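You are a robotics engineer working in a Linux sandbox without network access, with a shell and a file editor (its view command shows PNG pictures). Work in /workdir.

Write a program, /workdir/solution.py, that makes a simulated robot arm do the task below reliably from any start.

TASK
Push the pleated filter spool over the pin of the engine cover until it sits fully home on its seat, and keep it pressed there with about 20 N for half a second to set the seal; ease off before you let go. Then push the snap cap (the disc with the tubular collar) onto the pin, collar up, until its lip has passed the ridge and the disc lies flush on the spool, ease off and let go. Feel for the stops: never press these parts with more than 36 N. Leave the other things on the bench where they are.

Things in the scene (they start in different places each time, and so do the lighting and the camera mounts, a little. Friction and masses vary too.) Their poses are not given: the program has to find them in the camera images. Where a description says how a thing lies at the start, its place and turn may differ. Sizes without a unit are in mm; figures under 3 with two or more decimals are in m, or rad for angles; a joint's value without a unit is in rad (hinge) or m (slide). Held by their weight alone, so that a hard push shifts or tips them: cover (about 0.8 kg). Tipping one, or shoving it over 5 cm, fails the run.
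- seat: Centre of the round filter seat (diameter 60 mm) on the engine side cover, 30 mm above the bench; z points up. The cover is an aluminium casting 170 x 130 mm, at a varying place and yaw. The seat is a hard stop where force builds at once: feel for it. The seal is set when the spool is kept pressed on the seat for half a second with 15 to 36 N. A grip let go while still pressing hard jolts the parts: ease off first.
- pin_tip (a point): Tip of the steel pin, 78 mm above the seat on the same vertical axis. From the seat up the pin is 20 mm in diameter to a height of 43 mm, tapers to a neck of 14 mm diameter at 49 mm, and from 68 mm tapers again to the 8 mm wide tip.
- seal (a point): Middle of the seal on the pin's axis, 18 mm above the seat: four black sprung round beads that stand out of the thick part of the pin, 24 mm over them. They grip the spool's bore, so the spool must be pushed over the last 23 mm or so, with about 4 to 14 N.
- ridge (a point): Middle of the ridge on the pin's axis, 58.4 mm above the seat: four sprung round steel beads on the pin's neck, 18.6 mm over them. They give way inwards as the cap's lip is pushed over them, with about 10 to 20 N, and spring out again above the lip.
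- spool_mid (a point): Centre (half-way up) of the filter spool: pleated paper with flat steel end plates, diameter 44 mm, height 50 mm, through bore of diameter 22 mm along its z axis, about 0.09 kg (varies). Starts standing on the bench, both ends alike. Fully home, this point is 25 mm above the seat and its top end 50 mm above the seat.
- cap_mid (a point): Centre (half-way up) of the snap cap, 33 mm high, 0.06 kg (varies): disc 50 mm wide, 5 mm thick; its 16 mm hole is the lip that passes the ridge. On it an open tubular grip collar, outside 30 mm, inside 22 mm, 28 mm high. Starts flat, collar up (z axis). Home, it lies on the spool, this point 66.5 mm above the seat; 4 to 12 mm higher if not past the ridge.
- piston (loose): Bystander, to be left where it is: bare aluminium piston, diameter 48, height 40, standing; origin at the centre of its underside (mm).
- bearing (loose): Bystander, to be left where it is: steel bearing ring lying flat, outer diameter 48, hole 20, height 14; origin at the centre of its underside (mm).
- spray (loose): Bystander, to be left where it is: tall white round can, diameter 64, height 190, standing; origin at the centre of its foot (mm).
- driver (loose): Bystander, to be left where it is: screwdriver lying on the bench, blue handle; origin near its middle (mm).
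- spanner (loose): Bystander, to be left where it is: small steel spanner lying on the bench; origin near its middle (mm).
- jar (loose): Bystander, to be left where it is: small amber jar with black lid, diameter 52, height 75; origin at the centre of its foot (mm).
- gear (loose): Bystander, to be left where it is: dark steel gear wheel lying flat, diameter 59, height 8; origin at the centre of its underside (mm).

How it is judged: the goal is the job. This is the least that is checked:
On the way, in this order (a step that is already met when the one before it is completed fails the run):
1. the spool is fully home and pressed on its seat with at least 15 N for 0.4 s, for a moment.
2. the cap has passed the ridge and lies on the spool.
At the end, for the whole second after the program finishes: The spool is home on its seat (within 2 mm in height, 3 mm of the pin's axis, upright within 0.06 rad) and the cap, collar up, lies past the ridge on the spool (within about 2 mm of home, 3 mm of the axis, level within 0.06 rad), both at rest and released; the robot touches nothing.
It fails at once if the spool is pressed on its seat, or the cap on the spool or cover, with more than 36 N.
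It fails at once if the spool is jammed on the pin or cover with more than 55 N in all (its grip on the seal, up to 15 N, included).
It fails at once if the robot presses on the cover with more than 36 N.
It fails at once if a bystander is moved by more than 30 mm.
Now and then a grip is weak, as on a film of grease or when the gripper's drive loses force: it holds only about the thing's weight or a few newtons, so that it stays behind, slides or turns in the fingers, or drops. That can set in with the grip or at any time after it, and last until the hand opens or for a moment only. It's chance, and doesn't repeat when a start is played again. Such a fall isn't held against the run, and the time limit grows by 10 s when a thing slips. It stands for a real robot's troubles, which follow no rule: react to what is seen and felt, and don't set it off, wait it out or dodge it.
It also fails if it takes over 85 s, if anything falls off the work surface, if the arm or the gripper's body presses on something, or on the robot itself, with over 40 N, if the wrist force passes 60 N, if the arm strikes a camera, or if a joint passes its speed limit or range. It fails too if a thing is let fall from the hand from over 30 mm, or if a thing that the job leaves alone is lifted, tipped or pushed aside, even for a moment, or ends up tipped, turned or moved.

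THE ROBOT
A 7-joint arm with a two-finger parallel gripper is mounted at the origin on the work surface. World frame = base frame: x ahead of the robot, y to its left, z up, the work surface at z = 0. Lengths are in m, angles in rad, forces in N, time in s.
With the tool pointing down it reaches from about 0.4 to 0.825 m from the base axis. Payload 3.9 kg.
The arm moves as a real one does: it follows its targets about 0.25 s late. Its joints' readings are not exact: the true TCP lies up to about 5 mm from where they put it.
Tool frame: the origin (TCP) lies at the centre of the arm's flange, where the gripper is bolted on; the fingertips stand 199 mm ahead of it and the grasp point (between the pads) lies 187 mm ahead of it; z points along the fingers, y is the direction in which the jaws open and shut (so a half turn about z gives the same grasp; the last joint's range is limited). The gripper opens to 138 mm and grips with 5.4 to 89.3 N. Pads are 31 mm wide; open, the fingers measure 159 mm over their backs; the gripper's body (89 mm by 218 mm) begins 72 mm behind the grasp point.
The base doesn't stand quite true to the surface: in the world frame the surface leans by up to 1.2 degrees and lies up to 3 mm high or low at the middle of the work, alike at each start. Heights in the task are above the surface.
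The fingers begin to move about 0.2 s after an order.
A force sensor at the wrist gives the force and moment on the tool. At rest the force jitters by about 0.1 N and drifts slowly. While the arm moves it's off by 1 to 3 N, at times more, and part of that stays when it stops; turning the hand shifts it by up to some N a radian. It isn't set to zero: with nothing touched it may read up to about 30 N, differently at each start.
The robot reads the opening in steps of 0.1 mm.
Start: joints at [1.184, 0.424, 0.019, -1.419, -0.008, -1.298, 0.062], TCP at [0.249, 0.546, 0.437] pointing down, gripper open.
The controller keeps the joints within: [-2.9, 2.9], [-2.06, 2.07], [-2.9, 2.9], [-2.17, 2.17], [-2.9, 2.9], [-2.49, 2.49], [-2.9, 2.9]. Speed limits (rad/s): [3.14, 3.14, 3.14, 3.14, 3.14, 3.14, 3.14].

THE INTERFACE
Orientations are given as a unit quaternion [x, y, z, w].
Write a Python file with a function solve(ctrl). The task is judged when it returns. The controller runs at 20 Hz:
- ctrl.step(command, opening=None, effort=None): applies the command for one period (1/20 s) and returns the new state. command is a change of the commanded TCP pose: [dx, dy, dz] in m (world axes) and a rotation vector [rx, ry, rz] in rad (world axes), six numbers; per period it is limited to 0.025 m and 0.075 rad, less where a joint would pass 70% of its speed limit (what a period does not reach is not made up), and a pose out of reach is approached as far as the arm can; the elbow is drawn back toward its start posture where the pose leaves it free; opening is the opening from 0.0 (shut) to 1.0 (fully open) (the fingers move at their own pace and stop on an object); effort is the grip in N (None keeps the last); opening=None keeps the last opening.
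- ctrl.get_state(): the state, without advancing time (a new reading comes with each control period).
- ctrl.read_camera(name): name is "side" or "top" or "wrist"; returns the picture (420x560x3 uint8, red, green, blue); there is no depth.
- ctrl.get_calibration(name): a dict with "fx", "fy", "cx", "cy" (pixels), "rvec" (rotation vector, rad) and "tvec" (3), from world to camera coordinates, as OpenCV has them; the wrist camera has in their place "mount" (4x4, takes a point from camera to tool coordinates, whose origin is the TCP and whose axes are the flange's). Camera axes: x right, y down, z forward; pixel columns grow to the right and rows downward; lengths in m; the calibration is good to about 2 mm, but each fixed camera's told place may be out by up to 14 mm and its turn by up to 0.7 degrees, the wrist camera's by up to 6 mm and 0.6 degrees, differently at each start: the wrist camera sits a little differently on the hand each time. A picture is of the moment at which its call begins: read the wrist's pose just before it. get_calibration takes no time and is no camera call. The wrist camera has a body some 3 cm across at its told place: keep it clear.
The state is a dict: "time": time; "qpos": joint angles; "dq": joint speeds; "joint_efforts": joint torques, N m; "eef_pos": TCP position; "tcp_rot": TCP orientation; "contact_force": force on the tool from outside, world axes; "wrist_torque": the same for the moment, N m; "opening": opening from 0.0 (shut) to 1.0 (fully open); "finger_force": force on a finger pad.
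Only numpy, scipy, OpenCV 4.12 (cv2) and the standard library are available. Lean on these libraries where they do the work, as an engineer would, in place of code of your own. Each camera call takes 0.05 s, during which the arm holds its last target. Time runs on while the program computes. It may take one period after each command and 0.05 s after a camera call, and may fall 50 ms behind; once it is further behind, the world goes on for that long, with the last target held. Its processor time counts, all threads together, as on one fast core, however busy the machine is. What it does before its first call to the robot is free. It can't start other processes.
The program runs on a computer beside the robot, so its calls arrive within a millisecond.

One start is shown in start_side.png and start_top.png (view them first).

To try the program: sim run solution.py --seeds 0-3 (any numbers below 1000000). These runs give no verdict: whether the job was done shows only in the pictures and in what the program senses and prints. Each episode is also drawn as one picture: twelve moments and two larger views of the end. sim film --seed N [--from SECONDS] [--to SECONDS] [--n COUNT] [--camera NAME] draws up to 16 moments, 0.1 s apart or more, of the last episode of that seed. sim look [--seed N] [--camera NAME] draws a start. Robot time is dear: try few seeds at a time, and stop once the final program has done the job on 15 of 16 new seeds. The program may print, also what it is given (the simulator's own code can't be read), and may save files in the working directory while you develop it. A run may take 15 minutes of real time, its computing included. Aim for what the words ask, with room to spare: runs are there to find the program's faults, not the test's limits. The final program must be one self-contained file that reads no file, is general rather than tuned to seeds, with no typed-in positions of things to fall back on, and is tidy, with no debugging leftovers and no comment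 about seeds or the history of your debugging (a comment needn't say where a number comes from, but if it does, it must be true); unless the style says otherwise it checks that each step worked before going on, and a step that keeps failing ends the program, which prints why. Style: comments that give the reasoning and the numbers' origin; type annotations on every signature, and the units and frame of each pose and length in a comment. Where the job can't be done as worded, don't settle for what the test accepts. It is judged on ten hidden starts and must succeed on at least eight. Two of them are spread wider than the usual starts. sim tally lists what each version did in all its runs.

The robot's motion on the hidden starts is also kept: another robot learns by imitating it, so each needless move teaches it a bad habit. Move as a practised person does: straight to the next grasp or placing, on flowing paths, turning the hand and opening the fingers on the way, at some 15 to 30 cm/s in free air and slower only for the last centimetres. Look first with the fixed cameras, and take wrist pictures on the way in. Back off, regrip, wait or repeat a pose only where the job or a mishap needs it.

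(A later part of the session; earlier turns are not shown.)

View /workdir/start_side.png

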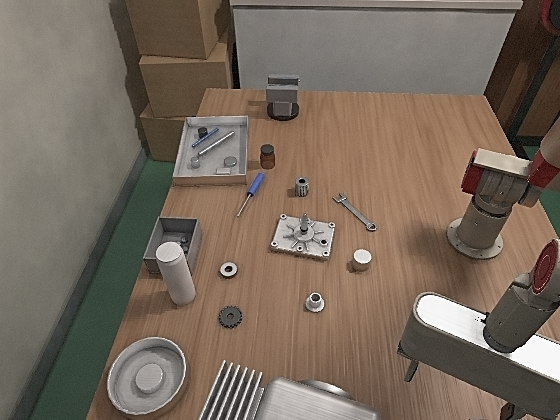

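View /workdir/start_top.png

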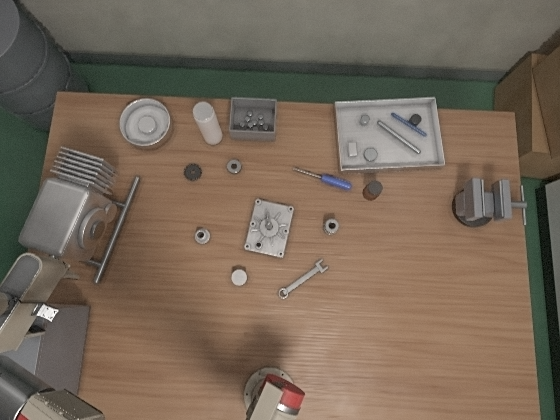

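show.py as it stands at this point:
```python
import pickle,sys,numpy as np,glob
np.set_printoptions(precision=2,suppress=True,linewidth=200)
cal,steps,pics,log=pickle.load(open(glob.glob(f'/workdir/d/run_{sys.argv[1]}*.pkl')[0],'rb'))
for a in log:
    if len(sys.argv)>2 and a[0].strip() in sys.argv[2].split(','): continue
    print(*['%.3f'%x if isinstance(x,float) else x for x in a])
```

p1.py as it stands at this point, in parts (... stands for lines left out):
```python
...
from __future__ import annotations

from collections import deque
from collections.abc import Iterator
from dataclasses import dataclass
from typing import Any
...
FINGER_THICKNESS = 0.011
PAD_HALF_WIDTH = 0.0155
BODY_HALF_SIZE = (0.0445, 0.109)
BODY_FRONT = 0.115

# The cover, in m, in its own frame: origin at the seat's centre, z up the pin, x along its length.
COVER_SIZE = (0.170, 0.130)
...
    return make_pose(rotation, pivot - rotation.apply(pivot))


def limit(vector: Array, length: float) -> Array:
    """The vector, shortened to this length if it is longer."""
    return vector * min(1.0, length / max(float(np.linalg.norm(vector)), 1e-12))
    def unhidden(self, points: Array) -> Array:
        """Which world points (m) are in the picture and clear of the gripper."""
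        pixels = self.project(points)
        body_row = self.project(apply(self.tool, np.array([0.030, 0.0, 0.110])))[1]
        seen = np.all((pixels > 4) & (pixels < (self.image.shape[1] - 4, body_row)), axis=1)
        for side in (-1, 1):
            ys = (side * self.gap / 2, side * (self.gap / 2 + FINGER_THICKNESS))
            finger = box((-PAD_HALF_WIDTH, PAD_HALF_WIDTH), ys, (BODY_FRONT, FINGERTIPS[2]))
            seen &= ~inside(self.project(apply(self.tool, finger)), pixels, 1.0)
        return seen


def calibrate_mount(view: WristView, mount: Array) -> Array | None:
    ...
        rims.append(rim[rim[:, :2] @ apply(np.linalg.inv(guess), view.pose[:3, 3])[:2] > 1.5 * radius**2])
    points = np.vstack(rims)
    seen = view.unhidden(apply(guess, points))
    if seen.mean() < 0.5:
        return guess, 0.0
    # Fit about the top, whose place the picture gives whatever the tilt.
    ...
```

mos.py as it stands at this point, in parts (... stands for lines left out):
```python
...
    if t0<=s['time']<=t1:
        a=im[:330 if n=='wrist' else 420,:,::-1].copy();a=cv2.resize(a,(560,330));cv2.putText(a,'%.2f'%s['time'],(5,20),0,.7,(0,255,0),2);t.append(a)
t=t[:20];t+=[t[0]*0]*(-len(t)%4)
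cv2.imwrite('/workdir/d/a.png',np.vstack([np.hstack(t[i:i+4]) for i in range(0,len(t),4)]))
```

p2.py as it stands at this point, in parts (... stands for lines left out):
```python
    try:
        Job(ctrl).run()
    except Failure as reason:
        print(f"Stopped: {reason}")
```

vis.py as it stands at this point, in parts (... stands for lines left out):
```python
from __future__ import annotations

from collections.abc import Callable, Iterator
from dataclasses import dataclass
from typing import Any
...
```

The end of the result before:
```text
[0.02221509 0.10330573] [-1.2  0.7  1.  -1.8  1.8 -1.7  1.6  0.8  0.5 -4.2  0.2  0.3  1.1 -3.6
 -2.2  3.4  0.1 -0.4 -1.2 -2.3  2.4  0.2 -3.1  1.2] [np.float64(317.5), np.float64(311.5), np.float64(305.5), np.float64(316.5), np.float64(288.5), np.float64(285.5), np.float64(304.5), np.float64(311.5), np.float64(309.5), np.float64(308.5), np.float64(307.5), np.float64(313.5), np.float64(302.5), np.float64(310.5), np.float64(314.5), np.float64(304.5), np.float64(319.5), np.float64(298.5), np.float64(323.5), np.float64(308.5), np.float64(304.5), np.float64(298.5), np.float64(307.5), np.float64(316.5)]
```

```bash
cd /workdir; python3 - <<'E'
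s=open('p1.py').read()
a=s.index('        body_row = ');b=s.index('        return seen\n')
s=s[:a]+'''        seen = np.all((pixels > 4) & (pixels < np.array(self.image.shape[1::-1]) - 4), axis=1)
        to_tool = np.linalg.inv(self.tool)
        eye = apply(to_tool, self.pose[:3, 3])
        rays = apply(to_tool, points) - eye
        inner, outer = self.gap / 2 + 0.001, self.gap / 2 + FINGER_THICKNESS
        blocks = [((-PAD_HALF_WIDTH, side * inner, 0.0), (PAD_HALF_WIDTH, side * outer, FINGERTIPS[2])) for side in (-1, 1)]
        # The edge of the palm that the camera looks past, measured in its pictures, plus 2 mm.
        blocks.append(((-0.1, -0.2, 0.0), (0.024, 0.2, 0.104)))
        for corners in blocks:
            crossings = (np.array(corners)[:, None] - eye) / rays
            enters, leaves = crossings.min(axis=0).max(axis=1), crossings.max(axis=0).min(axis=1)
            seen &= enters > np.minimum(leaves, 1.0)
'''+s[b:]
s=s.replace("BODY_FRONT = 0.115\n","").replace("seen.mean() < 0.5","seen.mean() < 0.45")
open('p1.py','w').write(s)
E
cat > t5.py <<'E'
from p1 import *
import pickle,glob,sys
np.set_printoptions(precision=2,suppress=True,linewidth=200)
tiles=[]
for tag in sys.argv[1:]:
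  cal,steps,pics,log=pickle.load(open(glob.glob(f'/workdir/d/run_{tag}*.pkl')[0],'rb'))
  e=Eye(cal['wrist'],np.eye(4));e.calibrate(e.view(pics[2][2],np.eye(4),.138))
  for n,s,im in pics[3:]:
    gap=s['opening']*.138
    if s['finger_force']<5: continue
    sh=SPOOL if gap>.036 else CAP
    v=e.view(im,np.eye(4),gap);g=make_pose(FLIP,[0,0,.222 if sh is SPOOL else .208])
    print('%.2f'%s['time'],sh.name,end=' ')
    for tilt in (.05,.002):
        h,sup=fit_part(v,sh,g,np.arange(-.012,.0121,.003),.005,tilt);print('| %.2f'%sup,h[:3,3]*1e3,np.degrees(h[:2,2]),end=' ')
    print()
    a=cv2.resize((255*(im[200:330,220:350,::-1]/255)**.6).astype('u1'),None,fx=3,fy=3,interpolation=cv2.INTER_CUBIC)
    for r,z in [(sh.bore,sh.height),(sh.grip_width/2-sh.bevel,sh.height),(sh.tiers[0][0]-sh.bevel,0 if sh is SPOOL else .005)]:
        for q in v.project(apply(h,circle(r,z,30))): cv2.circle(a,tuple(np.round((q-[220,200]+.5)*3-.5).astype(int)),1,(0,0,255),-1)
    tiles.append(a)
tiles=tiles[:20];tiles+=[tiles[0]*0]*(-len(tiles)%5)
cv2.imwrite('/workdir/d/a.png',np.vstack([np.hstack(tiles[i:i+5]) for i in range(0,len(tiles),5)]))
E
python3 t5.py 575
```

View /workdir/d/a.png

```text
4.85 spool | 0.80 [  0.28   0.18 217.84] [ 0.81 -0.44] | 0.73 [  0.52  -0.1  218.46] [ 0.11 -0.03] 
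5.20 spool | 0.77 [  0.48  -0.02 217.9 ] [ 0.52 -0.18] | 0.73 [  0.66  -0.15 218.25] [ 0.07 -0.  ] 
5.55 spool | 0.79 [  1.05   0.01 217.29] [ 0.24 -0.25] | 0.80 [  1.09  -0.14 217.54] [ 0.02 -0.02] 
5.90 spool | 0.70 [  1.06  -0.03 217.13] [ 0.38 -0.15] | 0.69 [  1.18  -0.1  217.38] [ 0.05 -0.03] 
6.30 spool | 0.71 [  0.58   0.49 217.41] [ 0.71 -0.82] | 0.70 [  1.03  -0.15 217.6 ] [ 0.06 -0.01] 
6.90 spool | 0.76 [  0.77  -0.15 217.64] [0.3  0.06] | 0.74 [  0.95  -0.11 217.7 ] [0.04 0.  ] 
7.70 spool | 0.84 [  0.5   -0.12 217.9 ] [0.44 0.02] | 0.79 [  0.75  -0.09 218.01] [ 0.07 -0.01] 
8.75 spool | 0.71 [  0.33  -0.04 217.61] [ 0.82 -0.06] | 0.69 [  0.8   -0.03 217.88] [ 0.1  -0.02] 
19.45 cap | 0.79 [ -1.62  -0.76 206.66] [1.24 1.69] | 0.76 [ -1.22   0.19 207.35] [0.06 0.03] 
19.80 cap | 0.81 [ -1.32  -0.33 206.58] [0.82 0.89] | 0.81 [ -0.99   0.15 206.81] [0.06 0.02] 
20.40 cap | 0.82 [ -1.25  -0.2  206.45] [0.85 0.66] | 0.79 [ -0.69   0.14 206.22] [0.03 0.01] 
20.75 cap | 0.83 [ -0.67  -0.56 205.54] [0.59 1.24] | 0.82 [ -0.36   0.1  205.54] [0.03 0.02] 
21.15 cap | 0.80 [  0.08  -0.79 205.23] [-0.49  1.59] | 0.75 [ -0.14   0.06 205.16] [-0.03  0.04] 
21.70 cap | 0.75 [ -1.45  -0.53 206.4 ] [1.17 1.17] | 0.71 [ -0.77   0.1  206.3 ] [0.05 0.01] 
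22.40 cap | 0.75 [  0.46  -0.56 204.98] [-1.    1.13] | 0.74 [ -0.17   0.07 205.24] [-0.05  0.01]
```

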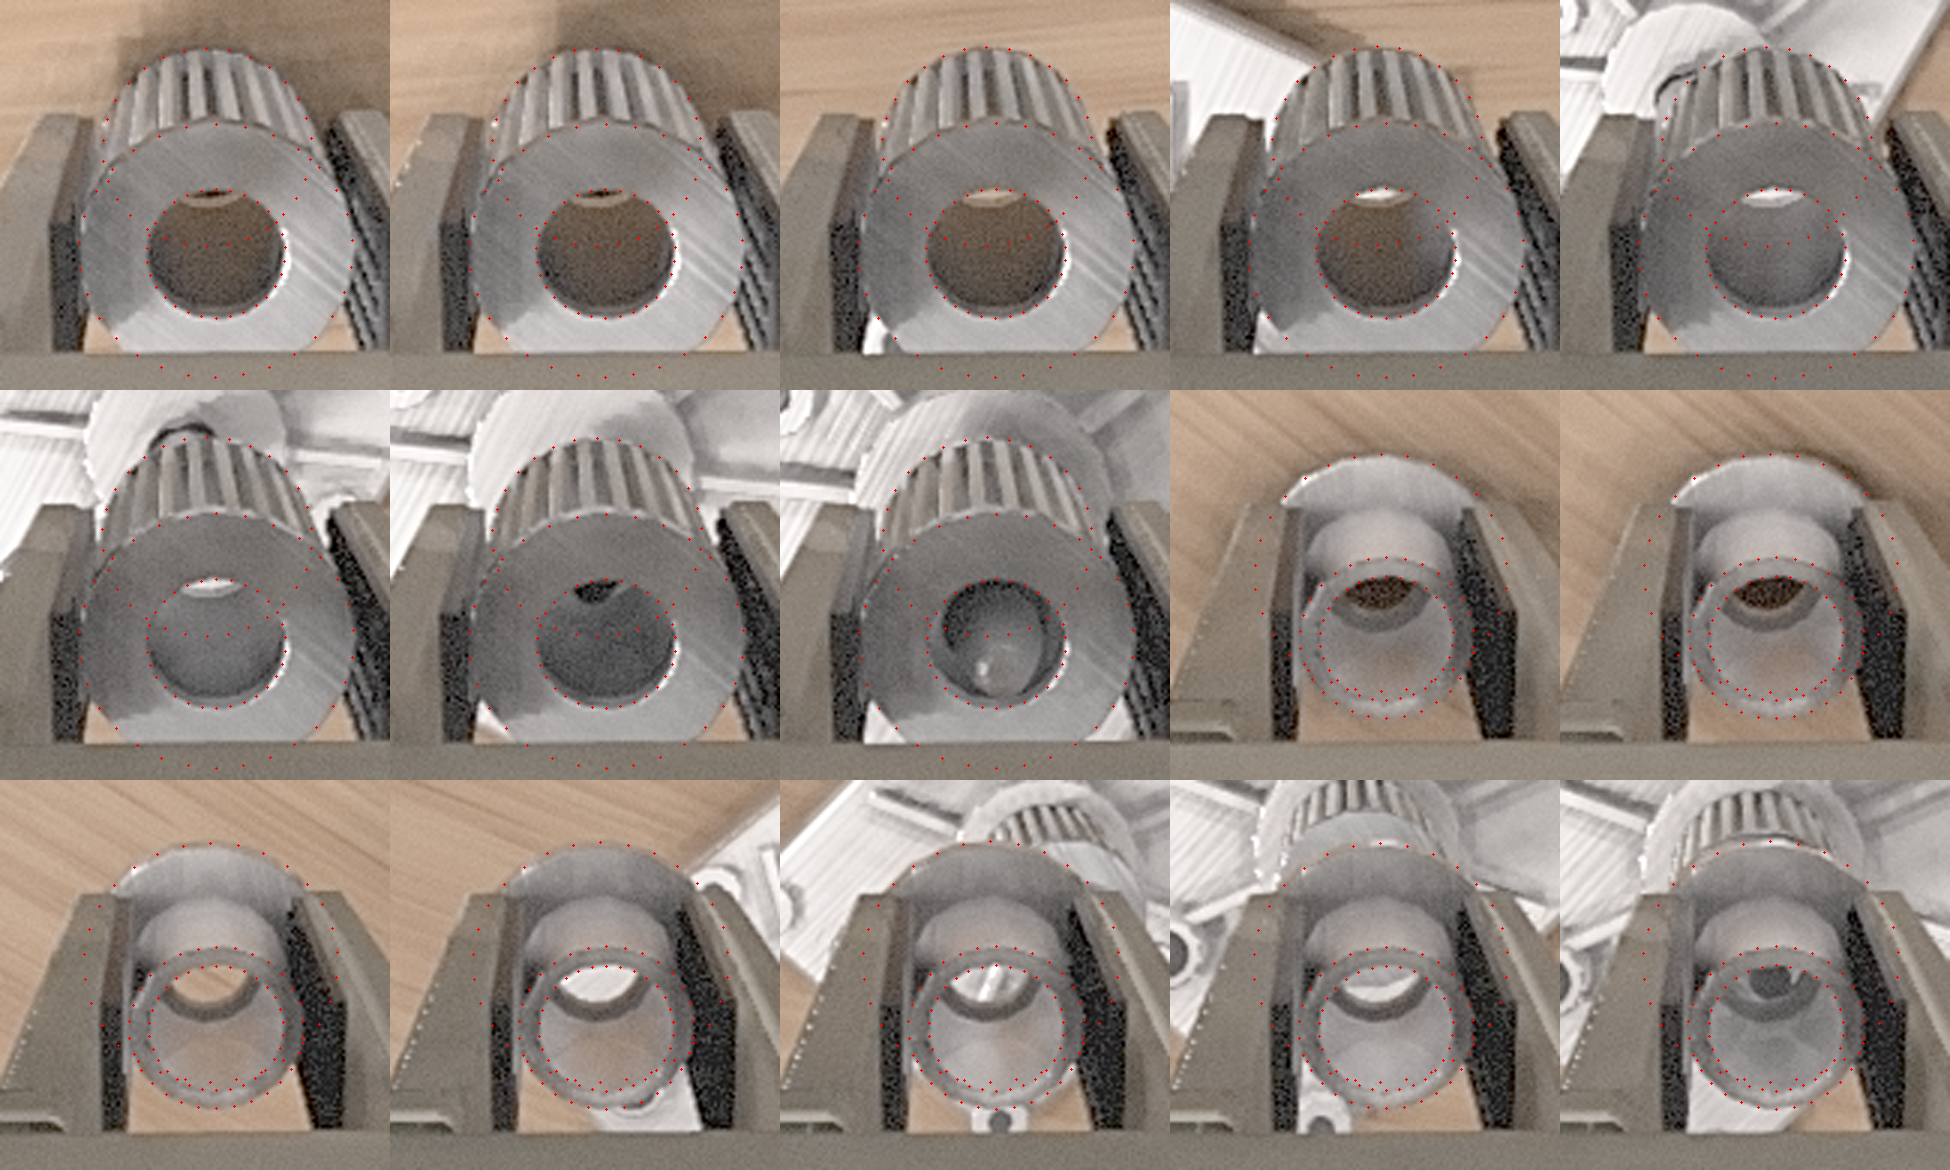

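```bash
cd /workdir; cat > p2.py <<'E'


# ---------------------------------------------------------------- the arm

CRUISE = 0.26  # m/s, in free air
TURN_RATE = 1.0  # rad/s, two thirds of what the controller allows
GRIP_FORCE = 35.0  # N: under the 36 N that the parts may take, and enough to push them home


class Arm:
    """The controller, in terms of a goal for the hand. Positions are in the world, in m."""

    def __init__(self, ctrl: Any) -> None:
        self.ctrl = ctrl
        self.read(ctrl.get_state())
        self.goal, self.goal_rotation = self.hand.copy(), self.rotation
        self.opening = FULL_OPENING  # ordered gap between the pads, m
        self.sent = self.hand.copy()  # the sum of all commands
        self.lagged = np.array([self.hand, self.hand])  # the same after each stage of the lag
        self.offset = np.zeros(3)  # how far from its commands the arm comes to rest
        self.last_step = self.time
        self.forces: deque[Array] = deque([self.force], maxlen=8)  # the latest readings

    def read(self, state: dict[str, Any]) -> None:
        self.time = float(state["time"])
        self.rotation = Rotation.from_quat(state["tcp_rot"])
        self.tool = make_pose(self.rotation, state["eef_pos"])
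        self.hand = apply(self.tool, GRASP_POINT)
        self.force = np.array(state["contact_force"])  # N, world axes, not zeroed
        self.gap = float(state["opening"]) * FULL_OPENING
        self.squeeze = float(state["finger_force"])

    @property
    def pending(self) -> Array:
        """The travel (m) that has been ordered and is still to come."""
        return self.sent - self.lagged[1]

    def idle_periods(self) -> int:
        """How many periods pictures and computing have taken since the last step."""
        return round((self.ctrl.get_state()["time"] - self.last_step) / PERIOD)

    def advance_lag(self) -> None:
        """Two stages that each make up 30 % a period, fitted to the arm's recorded motion."""
        self.lagged[0] += 0.3 * (self.sent - self.lagged[0])
        self.lagged[1] += 0.3 * (self.lagged[0] - self.lagged[1])

    def step(self, goal: Array | None = None, rotation: Rotation | None = None, free: bool = True) -> None:
        """One period toward the hand's goal and the tool's rotation; free says that nothing is touched."""
        for _ in range(self.idle_periods()):
            self.advance_lag()
        if goal is not None:
            self.goal = goal.copy()
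        # Staying within the controller's 0.025 m and 0.075 rad a period keeps the sum of commands true.
        turn = np.zeros(3) if rotation is None else limit((rotation * self.goal_rotation.inv()).as_rotvec(), 0.07)
        turned = Rotation.from_rotvec(turn) * self.goal_rotation
        swing = turned.apply(GRASP_POINT) - self.goal_rotation.apply(GRASP_POINT)
        shift = limit(self.goal - self.offset - self.sent - swing, 0.024)
        self.sent, self.goal_rotation = self.sent + shift + swing, turned
        self.read(self.ctrl.step(np.r_[shift, turn], opening=self.opening / FULL_OPENING, effort=GRIP_FORCE))
        self.last_step = self.time
        self.advance_lag()
        self.forces.append(self.force)
        if free:  # the lag's model is exact only at low speed, so learn the offset there
            rate = 0.12 / (1 + (np.linalg.norm(self.pending) / 0.008) ** 2)
            self.offset += rate * (self.hand - self.lagged[1] - self.offset)

    def until(self, done: Callable[[], bool], seconds: float, free: bool = True) -> bool:
        """Keep the goal until done, or for so many seconds; True if done."""
        end = self.time + seconds
        while not done() and self.time < end:
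            self.step(free=free)
        return done()

    def halt(self) -> None:
        """Take back most of the travel still to come."""
        self.step(self.goal - 0.7 * self.pending, free=False)

    def picture(self) -> tuple[Array, Array, float]:
        """A wrist picture, with the tool's pose (world, m) and the pads' gap (m) at that moment."""
        self.read(self.ctrl.get_state())
        return self.ctrl.read_camera("wrist"), self.tool, self.gap


class Glide:
    """One flowing move of the hand: straight up by rise, over in an arc, and straight down by fall.

    The arc is drawn toward the world height over. Lengths are in m. Iterating makes the move and
    yields the distance left; target and rotation may be corrected meanwhile.
    """

    def __init__(self, arm: Arm, target: Array, rotation: Rotation, rise: float = 0.0, over: float = 0.0,
                 fall: float = 0.0, end_speed: float = 0.01) -> None:
        self.arm, self.target, self.rotation, self.end_speed = arm, target, rotation, end_speed
        first, last = arm.goal + UP * rise, target + UP * fall
        second = np.r_[first[:2] if rise else (first[:2] + last[:2]) / 2, max(over, first[2])]
        third = np.r_[last[:2], max(over, last[2])]
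        t = np.linspace(0, 1, 60)[:, None]
        arc = (1 - t) ** 3 * first + 3 * t * (1 - t) ** 2 * second + 3 * t**2 * (1 - t) * third + t**3 * last
        self.points = np.vstack([arm.goal, arc, target])
        self.stations = np.r_[0.0, np.cumsum(np.linalg.norm(np.diff(self.points, axis=0), axis=1) + 1e-6)]
        self.length = float(self.stations[-1])

    def __iter__(self) -> Iterator[float]:
        arm = self.arm
        start, rotation, correction = arm.goal_rotation, self.rotation, np.zeros(3)
        arc_start, arc_length = self.stations[1], self.stations[-2] - self.stations[1]
        # The hand turns along the arc, on a smoothstep whose peak rate is 1.5 times its mean.
        cruise = np.clip(TURN_RATE * arc_length / max(1.5 * (rotation * start.inv()).magnitude(), 1e-6), 0.03, CRUISE)
        done, speed = 0.0, 0.0
        while done < self.length:
            for _ in range(1 + min(arm.idle_periods(), 1)):  # make up the period that a picture took
                # Speed up at 0.7 m/s^2, and slow down at 0.25 m/s^2 so that the arm catches up.
                braking = np.sqrt(self.end_speed**2 + 2 * 0.25 * max(self.length - done, 0.0))
                speed = min(speed + 0.7 * PERIOD, cruise, braking)
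                done += speed * PERIOD
                correction += limit(0.3 * (self.target - self.points[-1] - correction), 0.003)
                rotation = blend(rotation, self.rotation, 0.2)
            share = float(np.clip((done - arc_start) / arc_length, 0, 1))
            share *= share * (3 - 2 * share)
            point = np.array([np.interp(done, self.stations, axis) for axis in self.points.T])
            arm.step(point + share * correction, blend(start, rotation, share))
            yield max(self.length - done, 0.0)

    def run(self) -> None:
        """Make the whole move."""
        deque(self, maxlen=0)


class Marks:
    """Distances or heights (m), in falling order, at each of which one picture is due."""

    def __init__(self, *marks: float) -> None:
        self.marks = list(marks)

    def passed(self, value: float) -> bool:
        ahead = [mark for mark in self.marks if mark < value]
        due, self.marks = len(ahead) < len(self.marks), ahead
        return due


# ---------------------------------------------------------------- the job

JAW_ROOM = 0.026  # m, by which the open jaws are wider than the part
MARGIN = 0.0035  # m, by which a stop may come sooner or later than the pictures say
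# Pressing on a stop, the arm was measured at 6 to 7 N/mm. Reckoning with more keeps the force
# from overshooting, which matters because the joints' friction makes it slow to take back.
STIFFNESS = 10e3  # N/m
MOST_FORCE = 31.0  # N: leaves 5 N of the 36 N limit for the sensor's error
SEAL_FORCE = 20.0  # N, on the seat
CAP_FORCE = 14.0  # N: shows beyond doubt that the disc lies on the spool


@dataclass(frozen=True)
class Part:
    """A part to be fitted. Heights in m are those of its foot above the seat, unless noted."""

    shape: Shape
    grip_height: float  # of the hand above the part's foot
    play: float  # how far the part may ride up in the fingers before it needs a new grip
    catch: float  # where the sprung beads take it: it rests there if it isn't pushed
    home: float
    dwell: float  # s, to stay pressed at home


# The spool is held by its upper half, clear of low things beside it. Its dwell is the half second
# asked for, with 0.2 s to spare.
SPOOL_PART = Part(SPOOL, grip_height=0.035, play=0.0, catch=0.023, home=0.0, dwell=0.7)
# The cap is held with the fingertips 4 mm above its disc: if it rides up, they push on the disc.
CAP_PART = Part(CAP, grip_height=0.021, play=0.006, catch=0.062, home=SPOOL.height, dwell=0.1)


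class Job:
    """The whole task, and what is known of the scene."""

    def __init__(self, ctrl: Any) -> None:
        self.ctrl = ctrl
        survey = self.survey()
        self.eye = Eye(ctrl.get_calibration("wrist"), survey.find_cover())
        self.feet = survey.find_parts((SPOOL, CAP))  # world, m
        for shape in (SPOOL, CAP):
            if shape not in self.feet:
                raise Failure(f"the fixed cameras show no {shape.name}")
        self.low_clearance, self.tall_clearance = survey.clearances()
        self.arm = Arm(ctrl)
        self.yaw = float(self.arm.rotation.as_euler("ZYX")[0])  # of the tool, about the bench's normal
        self.held = np.eye(4)  # the gripped part's foot to tool, m
        self.grip_fit: Array | None = None  # the same as the last picture had it, with the fit's bias
        self.on_pin = False  # whether the part in work is over the pin
        self.zero = np.zeros(3)  # the force reading with nothing touched, N
        self.drags: list[float] = []  # the forces that moved the spool over the seal, N
        self.seat_error = 0.0  # how much higher the seat was felt than seen, m
        self.eye.calibrate(self.look())

    def survey(self) -> Survey:
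        views = []
        for name in ("top", "side"):
            calibration = self.ctrl.get_calibration(name)
            to_camera = make_pose(Rotation.from_rotvec(calibration["rvec"]), calibration["tvec"])
            views.append(View(self.ctrl.read_camera(name), intrinsics(calibration), np.linalg.inv(to_camera)))
        return Survey(*views)

    def look(self) -> WristView:
        return self.eye.view(*self.arm.picture())

    def upright(self) -> Rotation:
        """The tool's rotation when it points square at the bench."""
        return self.eye.lean * Rotation.from_rotvec(UP * self.yaw) * FLIP

    def on_axis(self, height: float) -> Array:
        """The world point (m) on the pin's axis at this height above the seat (m)."""
        return apply(self.eye.cover, UP * (height + self.seat_error))

    def part_place(self) -> Array:
        """Where the held part's foot is: across the pin's axis and above the seat, in m."""
        return apply(np.linalg.inv(self.eye.cover) @ self.arm.tool, self.held[:3, 3]) - UP * self.seat_error

    def choose_yaw(self, place: Array, gap: float | None) -> None:
        """Turn the hand as little as keeps it clear of things at a world place (m).

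        gap (m) is the fingers' opening, if they come down among the things on the bench.
        """
        body = box((-BODY_HALF_SIZE[0], BODY_HALF_SIZE[0]), tuple(np.linspace(-1, 1, 7) * BODY_HALF_SIZE[1]), (0.0,))
        camera = self.eye.mount[:3, 3] + (0.015, 0.0, 0.0)
        needs = [(np.vstack([body, camera]), self.tall_clearance, 0.040)]  # tool points, plan, room wanted (m)
        if gap is not None:
            back = gap / 2 + FINGER_THICKNESS
            needs.append((box((-PAD_HALF_WIDTH, 0.0, PAD_HALF_WIDTH), (-back, back), (0.0,)), self.low_clearance, 0.018))
        # Facing away from the base, the last joint is in the middle of its range.
        outward = np.arctan2(place[1], place[0])
        yaws = outward + np.radians(np.arange(-90, 91, 5))
        costs = (yaws - outward) ** 2 + 0.5 * (yaws - self.yaw) ** 2
        for points, plan, wanted in needs:
            for i, yaw in enumerate(yaws):
                cells = (place + (Rotation.from_rotvec(UP * yaw) * FLIP).apply(points))[:, :2] - PLAN_CORNER
                room = map_coordinates(plan, cells.T / CELL, order=1, mode="nearest").min()
                costs[i] += max(wanted - room, 0.0) / 0.003  # 3 mm of room is worth a radian's turn
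        self.yaw = float(yaws[np.argmin(costs)])

    # ------------------------------------------------------------ gripping

    def approach(self, part: Part, rise: float, over: float) -> None:
        """Bring the open fingers round a part on the bench, finding it exactly on the way.

        The hand first rises by rise, and arcs toward the world height over (m).
        """
        arm, eye, shape = self.arm, self.eye, part.shape
        foot = self.feet[shape]
        arm.opening = shape.grip_width + JAW_ROOM
        self.choose_yaw(foot, arm.opening)
        fall = min(0.055, arm.goal[2] + rise - foot[2] - part.grip_height)
        glide = Glide(arm, foot + UP * part.grip_height, self.upright(), rise, over, max(fall, 0.0))
        marks = Marks(0.38, 0.27, 0.16, 0.085, 0.035)
        information, weighted = np.zeros((3, 3)), np.zeros(3)
        for left in glide:
            if not marks.passed(left):
                continue
            view = self.look()
            if not eye.calibrated and abs(view.gap - arm.opening) < 0.001:
                eye.calibrate(view)
            if part is SPOOL_PART:
                eye.track_cover(view)
            seen, support = fit_part(view, shape, make_pose(eye.lean, foot), np.array([-0.008, 0.0, 0.008]),
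                                     0.012 if information.any() else 0.040, 0.003)
            dbg("pick", arm.time, left, support, seen[:3, 3] * 1e3, eye.cover[:3, 3] * 1e3, np.degrees(eye.angles))
            if support > 0.65:
                # A picture gives the range to about 1 %, and the place across its line of sight
                # the better, the nearer the part is to the fingertips that calibrated the camera.
                ray = apply(seen, UP * shape.height) - view.pose[:3, 3]
                along = np.outer(ray, ray) / (ray @ ray)
                across = 0.0003 + 0.007 * np.linalg.norm(seen[:3, 3] - arm.hand)
                weight = (np.eye(3) - along) / across**2 + along / (0.012**2 * (ray @ ray) + across**2)
                information, weighted = information + weight, weighted + weight @ seen[:3, 3]
                foot = self.feet[shape] = np.linalg.solve(information, weighted)
                glide.target, glide.rotation = foot + eye.lean.apply(UP * part.grip_height), self.upright()
            elif left < 0.06 and not information.any():
                arm.halt()
                raise Mishap(f"the {shape.name} isn't where it was seen")
        if not eye.calibrated:
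            raise Failure("the wrist camera can't make out the fingers")
        arm.step(glide.target)

    def close(self, part: Part, foot: Array) -> None:
        """Grip the part that stands at this world point (m), once the hand is there."""
        arm, shape = self.arm, part.shape
        # The fingers start 0.2 s after the order, by when the arm has made up the last 5 mm.
        if not arm.until(lambda: np.linalg.norm(arm.hand - arm.goal) < 0.005, 1.5):
            raise Failure(f"the hand can't get to the {shape.name}")
        # Not ordered shut, the fingers stay off the pin if the part drops out over it.
        arm.opening = shape.grip_width - 0.008
        arm.until(lambda: arm.squeeze > 1.0, 0.8)
        self.zero = np.mean(list(arm.forces)[:4], axis=0)
        firm = arm.until(lambda: arm.squeeze > 0.8 * GRIP_FORCE, 0.4, free=False)
        self.held = np.linalg.inv(arm.tool) @ make_pose(self.eye.lean, foot)
        self.held[1, 3] = 0.0  # the jaws centre it
        dbg("grip", arm.time, arm.gap, arm.squeeze, (arm.hand - arm.goal) * 1e3, self.held[:3, 3] * 1e3, "plane", apply(np.linalg.inv(self.eye.cover), foot)[2] * 1e3 + 30)
        if not firm or abs(arm.gap - shape.grip_width) > 0.004:
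            raise Mishap(f"no firm grip on the {shape.name}")
        self.grip_fit = None
        self.watch_grip(part, self.look())

    def feel_grip(self, part: Part) -> None:
        """Raise a Mishap if the part has left the fingers."""
        if self.arm.gap < part.shape.grip_width - 0.004:
            self.arm.halt()
            raise Mishap(f"the {part.shape.name} slipped out of the fingers")

    def watch_grip(self, part: Part, view: WristView) -> bool:
        """Follow the part's place in the fingers; True if it has slipped since it was last seen.

        In the hand's shadow the rims read the range up to 3 mm short, but repeat to 1 mm. So the
        place is kept from the bench, and only changes are taken from the pictures.
        """
        last = self.held if self.grip_fit is None else self.grip_fit
        seen, support = fit_part(view, part.shape, view.tool @ last, np.arange(-0.006, 0.007, 0.003), 0.003, 0.03)
        if support < 0.62 and self.grip_fit is not None:
            for height in (-0.022, -0.012, 0.012):
                guess = view.tool @ last @ make_pose(Rotation.identity(), UP * height)
                other = fit_part(view, part.shape, guess, np.array([-0.003, 0.0, 0.003]), 0.005, 0.1)
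                seen, support = max((seen, support), other, key=lambda fit: fit[1])
        now = np.linalg.inv(view.tool) @ seen
        change = now[:3, 3] - last[:3, 3]
        dbg("inhand", self.arm.time, support, now[:3, 3] * 1e3, np.degrees(now[:2, 2]), change * 1e3)
        if support < 0.5:
            return False
        if self.grip_fit is None:
            self.grip_fit = now
            return False
        if np.linalg.norm(change) < 0.003:
            return False
        self.held, self.grip_fit = now @ np.linalg.inv(last) @ self.held, now
        return True

    def let_go(self, part: Part) -> None:
        arm = self.arm
        arm.opening = part.shape.grip_width + JAW_ROOM
        if not arm.until(lambda: arm.gap > part.shape.grip_width + 0.003, 1.5, free=False):
            raise Failure("the fingers don't open")

    # ------------------------------------------------------------ carrying

    def hand_for(self, foot: Array) -> Array:
        """The hand's world position (m) that puts the held part's foot at this world point."""
        return foot + self.upright().apply(GRASP_POINT - self.held[:3, 3])

    def carry(self, part: Part) -> None:
        """Take the part from the bench to just above the pin, finding the pin exactly on the way."""
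        arm, eye = self.arm, self.eye
        hover, bench_yaw = PIN_TIP + 0.014, self.yaw
        self.choose_yaw(eye.cover[:3, 3], None)
        target = self.hand_for(self.on_axis(hover))
        glide = Glide(arm, target, self.upright(), 0.03, target[2] + 0.04, 0.005, end_speed=0.05)
        marks = Marks(glide.length - 0.055, max(glide.length - 0.13, 0.13), 0.07, 0.015)
        for left in glide:
            self.feel_grip(part)
            if not marks.passed(left):
                continue
            view = self.look()
            slipped = self.watch_grip(part, view)
            if slipped and np.linalg.norm((arm.hand - self.feet[part.shape])[:2]) < 0.03:
                self.yaw = bench_yaw
                self.put_back(part)
                raise Mishap(f"the {part.shape.name} slid in the fingers")
            ok = eye.track_cover(view)
            dbg("carry", arm.time, left, ok and len(eye.sightings[-1][1]), eye.cover[:3, 3] * 1e3, np.degrees(eye.angles))
            glide.target, glide.rotation = self.hand_for(self.on_axis(hover)), self.upright()

    def put_back(self, part: Part) -> None:
        """Lower the part to where it stood on the bench."""
        arm = self.arm
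        arm.halt()
        Glide(arm, self.hand_for(self.feet[part.shape] + UP * 0.002), self.upright()).run()
        arm.until(lambda: np.linalg.norm(arm.hand - arm.goal) < 0.004, 0.8)

    # ------------------------------------------------------------ pressing

    def push_force(self) -> Array:
        """The force on the hand (N) in the cover's axes: z is up the pin."""
        return (self.arm.force - self.zero) @ self.eye.cover[:3, :3]

    def allowance(self, part: Part, height: float, force: float) -> tuple[float, float]:
        """The force (N) to press with at this height, and the travel (m) that surely holds no stop."""
        if part is SPOOL_PART:
            # The seal's drag, 4 to 14 N, takes its share of the push before the seat does.
            wanted = min(SEAL_FORCE + (np.median(self.drags) if self.drags else MOST_FORCE), MOST_FORCE)
            usual = 17.0 if height < part.catch + MARGIN else 5.0
            return float(wanted), max(height - MARGIN, 0.0) * (force < usual)
        if height > part.catch:
            return MOST_FORCE, max(height - part.catch - MARGIN, 0.0) * (force < 5.0)
        return (MOST_FORCE if height > part.home + MARGIN else CAP_FORCE), 0.0

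    def press(self, part: Part) -> None:
        """Push the held part down the pin, press it home, and ease off.

        The arm lags, so what it will press with is the force now plus its stiffness times the
        travel still to come. That travel is kept so short that a stop would bring no more than
        the wanted force, which slows the hand near a stop and lets the force level off on it.
        """
        arm, eye, name = self.arm, self.eye, part.shape.name
        up = eye.cover[:3, 2]
        order = float((arm.goal - self.hand_for(self.on_axis(0.0))) @ up)  # the foot's ordered height, m
        aside = np.zeros(3)  # how far the hand has given way across the pin, m, cover's axes
        marks = Marks(PIN_TIP + 0.012, *((0.050, 0.017) if part is SPOOL_PART else (0.066,)))
        marks.passed(self.part_place()[2] if self.on_pin else np.inf)
        deadline, pressed_since, checked = arm.time + 10.0, None, False
        while pressed_since is None or arm.time - pressed_since < part.dwell:
            self.feel_grip(part)
            if marks.passed(self.part_place()[2]):
                view, before = self.look(), self.held[2, 3]
                self.watch_grip(part, view)
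                order += before - self.held[2, 3]
                if not self.on_pin:
                    ok = eye.track_cover(view)
                    dbg("hover", arm.time, ok and len(eye.sightings[-1][1]), eye.cover[:3, 3] * 1e3, np.degrees(eye.angles))
                    if not eye.sightings:
                        arm.halt()
                        raise Failure("the wrist camera can't make out the cover")
            place = self.part_place()
            height = place[2]
            if not self.on_pin:
                self.zero = np.mean(arm.forces, axis=0)
                self.on_pin = height < PIN_TIP + 0.002
            force = self.push_force()
            if part is SPOOL_PART and MARGIN < height < 0.014:
                self.drags.append(force[2])
            wanted, clear = self.allowance(part, height, force[2])

            if force[2] < wanted - 2.0:
                pressed_since = None
            elif pressed_since is None:
                pressed_since = arm.time
            rode_up = GRASP_POINT[2] + part.grip_height - self.held[2, 3]
            sunk = height < part.home - MARGIN - part.play or rode_up > part.play + 2 * MARGIN
            if sunk or arm.time > deadline:
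                self.ease_off()
                raise Mishap(f"the {name} " + ("slid in the fingers" if sunk else "doesn't go down the pin"))

            lead = 0.7 * clear + (wanted + 1.0 - force[2]) / STIFFNESS
            travel = min(0.5 * (lead + arm.pending @ up), 0.06 * PERIOD)
            if not self.on_pin and np.linalg.norm(place[:2]) > 0.0025:  # not lined up yet: keep off the tip
                travel = min(travel, max(order - PIN_TIP, 0.0))
            order -= travel
            if self.on_pin and height > part.home + MARGIN:
                # Give way to the pin at 1.5 mm/s a newton, beyond the 2 N that the sensor may be out.
                aside[:2] = limit(aside[:2] + 0.0015 * PERIOD * (force[:2] - limit(force[:2], 2.0)), 0.005)
            dbg("P", arm.time, np.r_[place, order] * 1e3, force, wanted, aside[:2] * 1e3, arm.gap * 1e3, arm.squeeze)
            arm.step(self.hand_for(self.on_axis(order) + eye.cover[:3, :3] @ aside), self.upright(), free=not self.on_pin)

        self.watch_grip(part, self.look())
        miss = self.part_place()[2] - part.home
        dbg("home", arm.time, name, miss * 1e3, force, wanted)
        self.ease_off()
        if abs(miss) > MARGIN:
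            raise Mishap(f"the {name} stopped {miss * 1e3:+.1f} mm from home")
        self.seat_error += miss

    def ease_off(self) -> None:
        """Draw back until the push is under 4 N, without lifting the part."""
        arm, up = self.arm, self.eye.cover[:3, 2]
        start, deadline = arm.hand @ up, arm.time + 2.5
        while self.push_force()[2] > 4.0 and arm.hand @ up < start + 0.001 and arm.time < deadline:
            # Unloading, the arm was measured at under 5 N/mm.
            travel = np.clip(0.5 * (self.push_force()[2] / 5e3 - arm.pending @ up), 0.0, 0.025 * PERIOD)
            arm.step(arm.goal + up * travel, free=False)
            dbg("E", arm.time, (arm.hand @ up - start) * 1e3, self.push_force())

    # ------------------------------------------------------------ the whole job

    def regrip_on_pin(self, part: Part) -> None:
        """Take a fresh grip on the part where it rests on the pin."""
        height = float(np.clip(self.part_place()[2], part.home, part.catch))
        self.arm.until(lambda: self.arm.gap > part.shape.grip_width + 0.02, 0.5)
        view = self.look()
        fits = [fit_part(view, part.shape, make_pose(self.eye.lean, self.on_axis(h)), np.array([-0.003, 0.0, 0.003]), 0.003, 0.01)
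                for h in np.arange(part.home, part.catch + 0.005, 0.006)]
        seen, support = max(fits, key=lambda fit: fit[1])
        dbg("regrip", self.arm.time, height, support, apply(np.linalg.inv(self.eye.cover), seen[:3, 3]) * 1e3)
        if support < 0.5:
            raise Failure("not on pin")
        height = apply(np.linalg.inv(self.eye.cover), seen[:3, 3])[2]
        Glide(self.arm, self.on_axis(height + part.grip_height), self.upright()).run()
        self.close(part, self.on_axis(height))

    def fit(self, part: Part, rise: float, over: float) -> None:
        """Fit one part and let go of it. rise and over (m) shape the first move to it."""
        self.on_pin = False
        for _ in range(5):
            try:
                if self.on_pin:
                    self.regrip_on_pin(part)
                else:
                    self.approach(part, rise, over)
                    self.close(part, self.feet[part.shape])
                    self.carry(part)
                self.press(part)
                self.let_go(part)
                self.eye.start_afresh()
                return
            except Mishap as mishap:
                print(f"{self.arm.time:.1f} s: {mishap}")
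                self.let_go(part)
                rise, over = 0.0, 0.0
        raise Failure(f"the {part.shape.name} could not be fitted in five tries")

    def run(self) -> None:
        self.fit(SPOOL_PART, 0.0, self.arm.hand[2])
        self.fit(CAP_PART, 0.045, self.on_axis(PIN_TIP)[2] + 0.09)
        Glide(self.arm, self.arm.goal + UP * 0.07, self.upright()).run()
        self.look()


def solve(ctrl: Any) -> None:
    """Fit the spool and the cap, or print why that failed."""
    cv2.setNumThreads(1)
    try:
        Job(ctrl).run()
    except Failure as reason:
        print(f"Stopped: {reason}")
E
python3 - <<'E'
s=open('/workdir/p1.py').read()
s=s.replace("import Iterator","import Callable, Iterator")
s=s.replace('''def limit(''','''def blend(first: Rotation, second: Rotation, share: float) -> Rotation:
    """The rotation this share of the way from the first to the second."""
    return Rotation.from_rotvec(share * (second * first.inv()).as_rotvec()) * first


def limit(''')
open('/workdir/p1.py','w').write(s)
E
cat > go.sh <<'E'
cd /workdir; cat p1.py p2.py rec.py > dev.py; sim run dev.py --seeds $1 | grep -v -e drawn -e printed: | sed 's/(forces smoothed.*limit)//' | tee d/last.txt
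E
bash go.sh 1-3; for t in $(grep tag d/last.txt | awk '{print $2}'); do echo == $t; python3 show.py $t P,E; done
```

```text
seed 1: ran (26.12 s, 0.33 s of it while the program computed)
  peaks : {'wrist_N': 25.41, 'joint_speed': 0.22}
    tag 55883357
seed 2: ran (23.27 s, 0.27 s of it while the program computed)
  peaks : {'wrist_N': 34.04, 'joint_speed': 0.17}
    tag 57868565
seed 3: ran (20.52 s, 0.27 s of it while the program computed)
  peaks : {'wrist_N': 26.42, 'joint_speed': 0.2}
    18.4 s: the cap slid in the fingers
    18.8 s: the cap isn't where it was seen
    18.9 s: the cap isn't where it was seen
    19.1 s: the cap isn't where it was seen
    19.2 s: the cap isn't where it was seen
    Stopped: the cap could not be fitted in five tries
    tag 55340141
3 run
== 55883357
pick 2.725 0.369 0.333 [ 533.09 -214.08  -20.79] [574.02 113.95  25.11] [-0.78 -0.12  0.31  0.1   0.  ]
pick 3.125 0.265 0.918 [ 537.06 -236.02   -5.59] [574.43 112.46  25.08] [-1.19 -0.02 -0.21 -0.05 -0.17]
pick 3.575 0.148 0.926 [ 536.81 -233.22   -0.33] [574.96 111.56  25.1 ] [-0.81  0.06 -0.41 -0.01 -0.13]
pick 3.875 0.076 0.942 [ 536.64 -232.19    1.48] [574.96 111.56  25.1 ] [-0.81  0.06 -0.41 -0.01 -0.13]
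pick 4.125 0.034 0.933 [ 536.41 -231.77    1.37] [574.96 111.56  25.1 ] [-0.81  0.06 -0.41 -0.01 -0.13]
grip 5.125 0.044 35.209 [-0.11 -0.7  -1.75] [  0.15   0.   220.24] plane 0.558
inhand 5.125 0.921 [  0.11  -0.31 218.25] [ 0.31 -0.46] [-0.03 -0.31 -1.98]
inhand 5.525 0.909 [  0.1    0.   218.23] [ 0.35 -0.81] [-0.01  0.32 -0.02]
carry 5.525 0.372 False [574.96 111.56  25.1 ] [-0.81  0.06 -0.41 -0.01 -0.13]
inhand 5.825 0.852 [  0.86  -0.68 217.8 ] [-0.32 -0.04] [ 0.75 -0.37 -0.45]
carry 5.825 0.294 False [574.96 111.56  25.1 ] [-0.81  0.06 -0.41 -0.01 -0.13]
inhand 6.725 0.886 [  1.23  -0.36 217.45] [-0.51 -0.41] [ 1.11 -0.05 -0.8 ]
carry 6.725 0.067 5 [574.91 112.21  25.47] [-1.09 -0.06 -0.26  0.05 -0.13]
inhand 7.075 0.886 [  1.2   -0.42 217.48] [-0.56 -0.23] [ 1.09 -0.11 -0.77]
carry 7.075 0.014 4 [574.56 112.28  25.34] [-0.85 -0.04 -0.23 -0.02 -0.17]
inhand 7.625 0.841 [  1.06  -0.38 217.66] [-0.5  -0.22] [ 0.95 -0.07 -0.6 ]
hover 7.625 3 [574.86 112.43  25.54] [-0.84 -0.19 -0.18  0.07 -0.12]
inhand 8.675 0.920 [  0.98  -0.35 217.72] [-0.5  -0.21] [ 0.87 -0.04 -0.53]
inhand 9.275 0.852 [  0.66  -0.61 217.56] [-0.08  0.09] [ 0.55 -0.3  -0.69]
inhand 12.775 0.682 [ -0.03  -0.27 217.31] [ 0.87 -0.26] [-0.14  0.04 -0.94]
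home 12.775 spool -2.253 [-5.54 -3.33 24.71] 24.378
pick 14.375 0.362 0.000 [436.12 231.17   0.  ] [574.86 112.43  25.54] [-0.84 -0.19 -0.18  0.07 -0.12]
pick 14.875 0.263 0.000 [436.12 231.17   0.  ] [574.86 112.43  25.54] [-0.84 -0.19 -0.18  0.07 -0.12]
pick 15.275 0.159 0.000 [436.12 231.17   0.  ] [574.86 112.43  25.54] [-0.84 -0.19 -0.18  0.07 -0.12]
pick 15.575 0.085 0.905 [447.65 220.14  -7.27] [574.86 112.43  25.54] [-0.84 -0.19 -0.18  0.07 -0.12]
pick 15.875 0.033 0.833 [447.81 219.68  -8.16] [574.86 112.43  25.54] [-0.84 -0.19 -0.18  0.07 -0.12]
grip 16.925 0.029 35.409 [-0.28 -1.3   0.5 ] [  0.25   0.   208.47] plane -1.246
inhand 16.925 0.631 [  1.42  -0.48 206.8 ] [-0.07  0.58] [ 1.16 -0.48 -1.68]
inhand 17.325 0.583 [  2.08  -1.29 206.46] [-1.14  1.99] [ 0.67 -0.81 -0.34]
carry 17.325 0.215 False [574.86 112.43  25.54] [-0.84 -0.19 -0.18  0.07 -0.12]
inhand 17.625 0.621 [  3.11  -0.64 205.65] [-2.47  0.81] [ 1.7  -0.16 -1.14]
carry 17.625 0.137 4 [570.82 113.09  25.23] [-0.88 -0.16 -0.15  0.11 -0.12]
inhand 17.925 0.612 [  2.89  -0.72 206.01] [-2.13  0.93] [ 1.48 -0.24 -0.78]
carry 17.925 0.067 5 [570.62 112.96  25.45] [-0.87 -0.24 -0.14  0.12 -0.05]
inhand 18.275 0.621 [  2.9   -0.5  206.04] [-1.42  0.23] [ 1.49 -0.02 -0.76]
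carry 18.275 0.014 4 [570.58 112.88  25.41] [-0.86 -0.22 -0.14  0.1  -0.03]
inhand 18.825 0.573 [  2.99  -0.53 204.35] [-1.11  0.47] [ 1.58 -0.05 -2.44]
hover 18.825 5 [570.93 112.55  25.38] [-0.9  -0.21 -0.23  0.19 -0.03]
inhand 19.425 0.612 [  2.6   -0.53 204.21] [-0.2   0.33] [ 1.19 -0.05 -2.59]
inhand 22.175 0.592 [  2.26  -0.58 204.19] [0.42 0.38] [ 0.85 -0.1  -2.61]
home 22.175 cap 1.900 [-3.98 -2.04 12.2 ] 14.000
== 57868565
pick 1.017 0.380 0.873 [501.7  282.51 -15.1 ] [580.  40.  30.] [0. 0. 0. 0. 0.]
pick 1.467 0.263 0.835 [498.01 287.92  -9.29] [580.  40.  30.] [0. 0. 0. 0. 0.]
pick 1.867 0.159 0.796 [498.09 286.76 -15.15] [580.  40.  30.] [0. 0. 0. 0. 0.]
pick 2.217 0.075 0.810 [496.68 288.92 -13.02] [580.  40.  30.] [0. 0. 0. 0. 0.]
pick 2.467 0.033 0.856 [496.41 289.79 -11.68] [580.  40.  30.] [0. 0. 0. 0. 0.]
grip 3.467 0.043 35.772 [0.61 0.01 0.19] [ -0.6    0.   222.18] plane -11.202
inhand 3.467 0.890 [ -0.64  -0.76 218.81] [ 1.3  -0.28] [-0.04 -0.76 -3.37]
inhand 3.867 0.884 [ -0.54  -0.74 218.8 ] [ 1.24 -0.24] [ 0.1   0.02 -0.01]
carry 3.867 0.306 False [580.  40.  30.] [0. 0. 0. 0. 0.]
inhand 4.167 0.849 [ -0.47  -0.65 218.78] [ 1.27 -0.34] [ 0.17  0.11 -0.03]
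carry 4.167 0.228 False [580.  40.  30.] [0. 0. 0. 0. 0.]
inhand 4.817 0.744 [ -0.64   0.16 219.45] [ 1.38 -1.2 ] [-0.    0.92  0.63]
carry 4.817 0.067 4 [569.01  40.85  27.06] [-0.79 -0.37  0.36 -0.02 -0.  ]
inhand 5.167 0.686 [ -0.88   0.24 219.38] [ 1.72 -1.11] [-0.24  0.99  0.56]
carry 5.167 0.014 4 [569.27  40.98  27.29] [-0.39 -0.4   0.37  0.01 -0.08]
inhand 5.667 0.558 [ -1.2    0.29 220.45] [ 1.72 -1.07] [-0.56  1.05  1.64]
hover 5.667 5 [569.9   42.07  27.03] [-0.3  -0.65  0.66  0.31 -0.2 ]
inhand 6.367 0.698 [ -0.81   0.31 219.75] [ 0.93 -0.99] [-0.17  1.07  0.93]
inhand 7.017 0.686 [ -0.94  -1.18 218.8 ] [1.5  0.65] [-0.3  -0.43 -0.01]
inhand 10.067 0.642 [ -0.32  -0.85 217.4 ] [1.16 0.27] [ 0.32 -0.09 -1.42]
home 10.067 spool -3.163 [-7.95 -0.58 31.75] 25.898
pick 11.617 0.374 0.000 [ 651.47 -180.45    0.  ] [569.9   42.07  27.03] [-0.3  -0.65  0.66  0.31 -0.2 ]
pick 12.067 0.257 0.975 [ 639.1  -176.46    0.74] [569.9   42.07  27.03] [-0.3  -0.65  0.66  0.31 -0.2 ]
pick 12.467 0.153 0.976 [ 638.98 -176.68    0.6 ] [569.9   42.07  27.03] [-0.3  -0.65  0.66  0.31 -0.2 ]
pick 12.767 0.081 0.860 [ 638.95 -176.52    1.17] [569.9   42.07  27.03] [-0.3  -0.65  0.66  0.31 -0.2 ]
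pick 13.067 0.030 0.840 [ 638.84 -176.23    1.98] [569.9   42.07  27.03] [-0.3  -0.65  0.66  0.31 -0.2 ]
grip 14.017 0.029 36.163 [-0.38 -0.43  1.11] [  0.16   0.   209.11] plane 2.444
inhand 14.017 0.767 [  0.12  -0.66 205.94] [0.49 0.14] [-0.05 -0.66 -3.17]
inhand 14.417 0.732 [  0.57  -0.   205.79] [-0.08 -0.89] [ 0.46  0.66 -0.14]
carry 14.417 0.265 False [569.9   42.07  27.03] [-0.3  -0.65  0.66  0.31 -0.2 ]
inhand 14.717 0.804 [  0.49  -0.   205.88] [ 0.   -0.88] [ 0.38  0.66 -0.06]
carry 14.717 0.187 False [569.9   42.07  27.03] [-0.3  -0.65  0.66  0.31 -0.2 ]
inhand 15.217 0.763 [  0.71  -0.12 205.54] [-0.02 -0.8 ] [ 0.59  0.54 -0.39]
carry 15.217 0.066 False [569.9   42.07  27.03] [-0.3  -0.65  0.66  0.31 -0.2 ]
inhand 15.567 0.742 [  0.24  -0.73 205.84] [0.5  0.28] [ 0.12 -0.08 -0.1 ]
carry 15.567 0.014 3 [569.31  46.38  27.06] [-0.3  -0.64  0.66  0.32 -0.2 ]
inhand 16.117 0.691 [ -0.31  -1.2  206.37] [1.13 1.08] [-0.43 -0.54  0.43]
hover 16.117 4 [569.65  45.15  26.99] [-0.33 -0.69  0.39  0.4  -0.21]
inhand 16.717 0.670 [ -0.32  -0.95 206.15] [1.33 0.44] [-0.44 -0.3   0.22]
inhand 19.267 0.670 [ -0.05  -0.76 205.74] [1.34 0.13] [-0.16 -0.1  -0.2 ]
home 19.267 cap 2.666 [-2.5   1.4  12.36] 14.000
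== 55340141
pick 2.667 0.370 0.871 [ 470.98 -230.88  -10.4 ] [548.07  55.99  25.43] [-0.58 -0.06  0.22  0.09  0.  ]
pick 3.067 0.266 0.853 [ 470.93 -223.87   -5.88] [549.06  54.47  26.12] [-0.83  0.03 -0.36  0.01 -0.2 ]
pick 3.517 0.149 0.813 [ 471.48 -221.39    0.26] [549.4   55.41  25.88] [-0.86  0.34 -0.17  0.16 -0.23]
pick 3.817 0.077 0.883 [ 471.93 -219.8     2.58] [549.4   55.41  25.88] [-0.86  0.34 -0.17  0.16 -0.23]
pick 4.067 0.034 0.913 [ 471.58 -219.9     1.87] [549.4   55.41  25.88] [-0.86  0.34 -0.17  0.16 -0.23]
grip 5.067 0.044 35.194 [ 0.09 -0.58 -1.46] [ -0.07   0.   220.53] plane -0.365
inhand 5.067 0.917 [  0.17  -1.05 217.28] [0.53 0.77] [ 0.24 -1.05 -3.25]
inhand 5.467 0.925 [  0.33  -0.79 217.66] [0.24 0.51] [0.16 0.25 0.39]
carry 5.467 0.318 False [549.4   55.41  25.88] [-0.86  0.34 -0.17  0.16 -0.23]
inhand 5.767 0.875 [  0.24  -0.76 217.47] [0.56 0.45] [0.07 0.29 0.19]
carry 5.767 0.240 False [549.4   55.41  25.88] [-0.86  0.34 -0.17  0.16 -0.23]
inhand 6.467 0.838 [  0.25  -1.2  217.4 ] [0.66 1.02] [ 0.08 -0.15  0.12]
carry 6.467 0.066 5 [549.4   54.83  26.33] [-0.99  0.04 -0.27  0.15 -0.18]
inhand 6.817 0.790 [  0.63  -1.2  217.02] [0.32 0.94] [ 0.46 -0.16 -0.25]
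carry 6.817 0.014 5 [549.29  54.88  26.39] [-0.83 -0.05 -0.25  0.14 -0.19]
inhand 7.367 0.741 [  1.18  -0.4  216.61] [-0.08 -0.04] [ 1.01  0.65 -0.67]
hover 7.367 4 [549.37  54.79  26.47] [-0.92 -0.08 -0.27  0.15 -0.17]
inhand 8.317 0.812 [  0.4    0.37 217.2 ] [ 0.37 -0.86] [ 0.23  1.41 -0.08]
inhand 8.967 0.688 [ -1.08  -0.39 217.06] [1.97 0.02] [-1.25  0.65 -0.21]
inhand 12.167 0.762 [  1.03  -0.23 216.55] [ 0.01 -0.09] [ 0.86  0.81 -0.72]
home 12.167 spool -2.028 [-7.49  0.1  25.79] 24.737
pick 14.067 0.377 0.000 [403.08 315.4    0.  ] [549.37  54.79  26.47] [-0.92 -0.08 -0.27  0.15 -0.17]
pick 14.517 0.260 0.978 [398.74 327.8   -8.36] [549.37  54.79  26.47] [-0.92 -0.08 -0.27  0.15 -0.17]
pick 14.917 0.156 0.984 [397.68 327.89 -10.66] [549.37  54.79  26.47] [-0.92 -0.08 -0.27  0.15 -0.17]
pick 15.217 0.083 1.000 [397.41 326.96 -12.68] [549.37  54.79  26.47] [-0.92 -0.08 -0.27  0.15 -0.17]
pick 15.517 0.032 0.817 [397.74 326.01 -13.02] [549.37  54.79  26.47] [-0.92 -0.08 -0.27  0.15 -0.17]
grip 16.567 0.029 35.740 [0.17 0.15 0.95] [ -0.35   0.   208.95] plane -2.604
inhand 16.567 0.598 [ -0.1   -0.32 208.54] [0.22 0.28] [ 0.25 -0.32 -0.42]
inhand 16.967 0.598 [  0.05  -0.41 208.26] [0.13 0.56] [ 0.15 -0.09 -0.28]
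carry 16.967 0.345 False [549.37  54.79  26.47] [-0.92 -0.08 -0.27  0.15 -0.17]
inhand 17.267 0.562 [ -2.25   0.11 220.89] [-2.43 -0.37] [-2.16  0.43 12.36]
pick 18.667 0.017 0.569 [399.82 330.53 -12.06] [549.37  54.79  26.47] [-0.92 -0.08 -0.27  0.15 -0.17]
pick 18.817 0.017 0.610 [399.84 330.52 -12.62] [549.37  54.79  26.47] [-0.92 -0.08 -0.27  0.15 -0.17]
pick 18.967 0.016 0.637 [399.9  330.62 -12.36] [549.37  54.79  26.47] [-0.92 -0.08 -0.27  0.15 -0.17]
pick 19.117 0.016 0.642 [400.04 330.46 -12.23] [549.37  54.79  26.47] [-0.92 -0.08 -0.27  0.15 -0.17]
```

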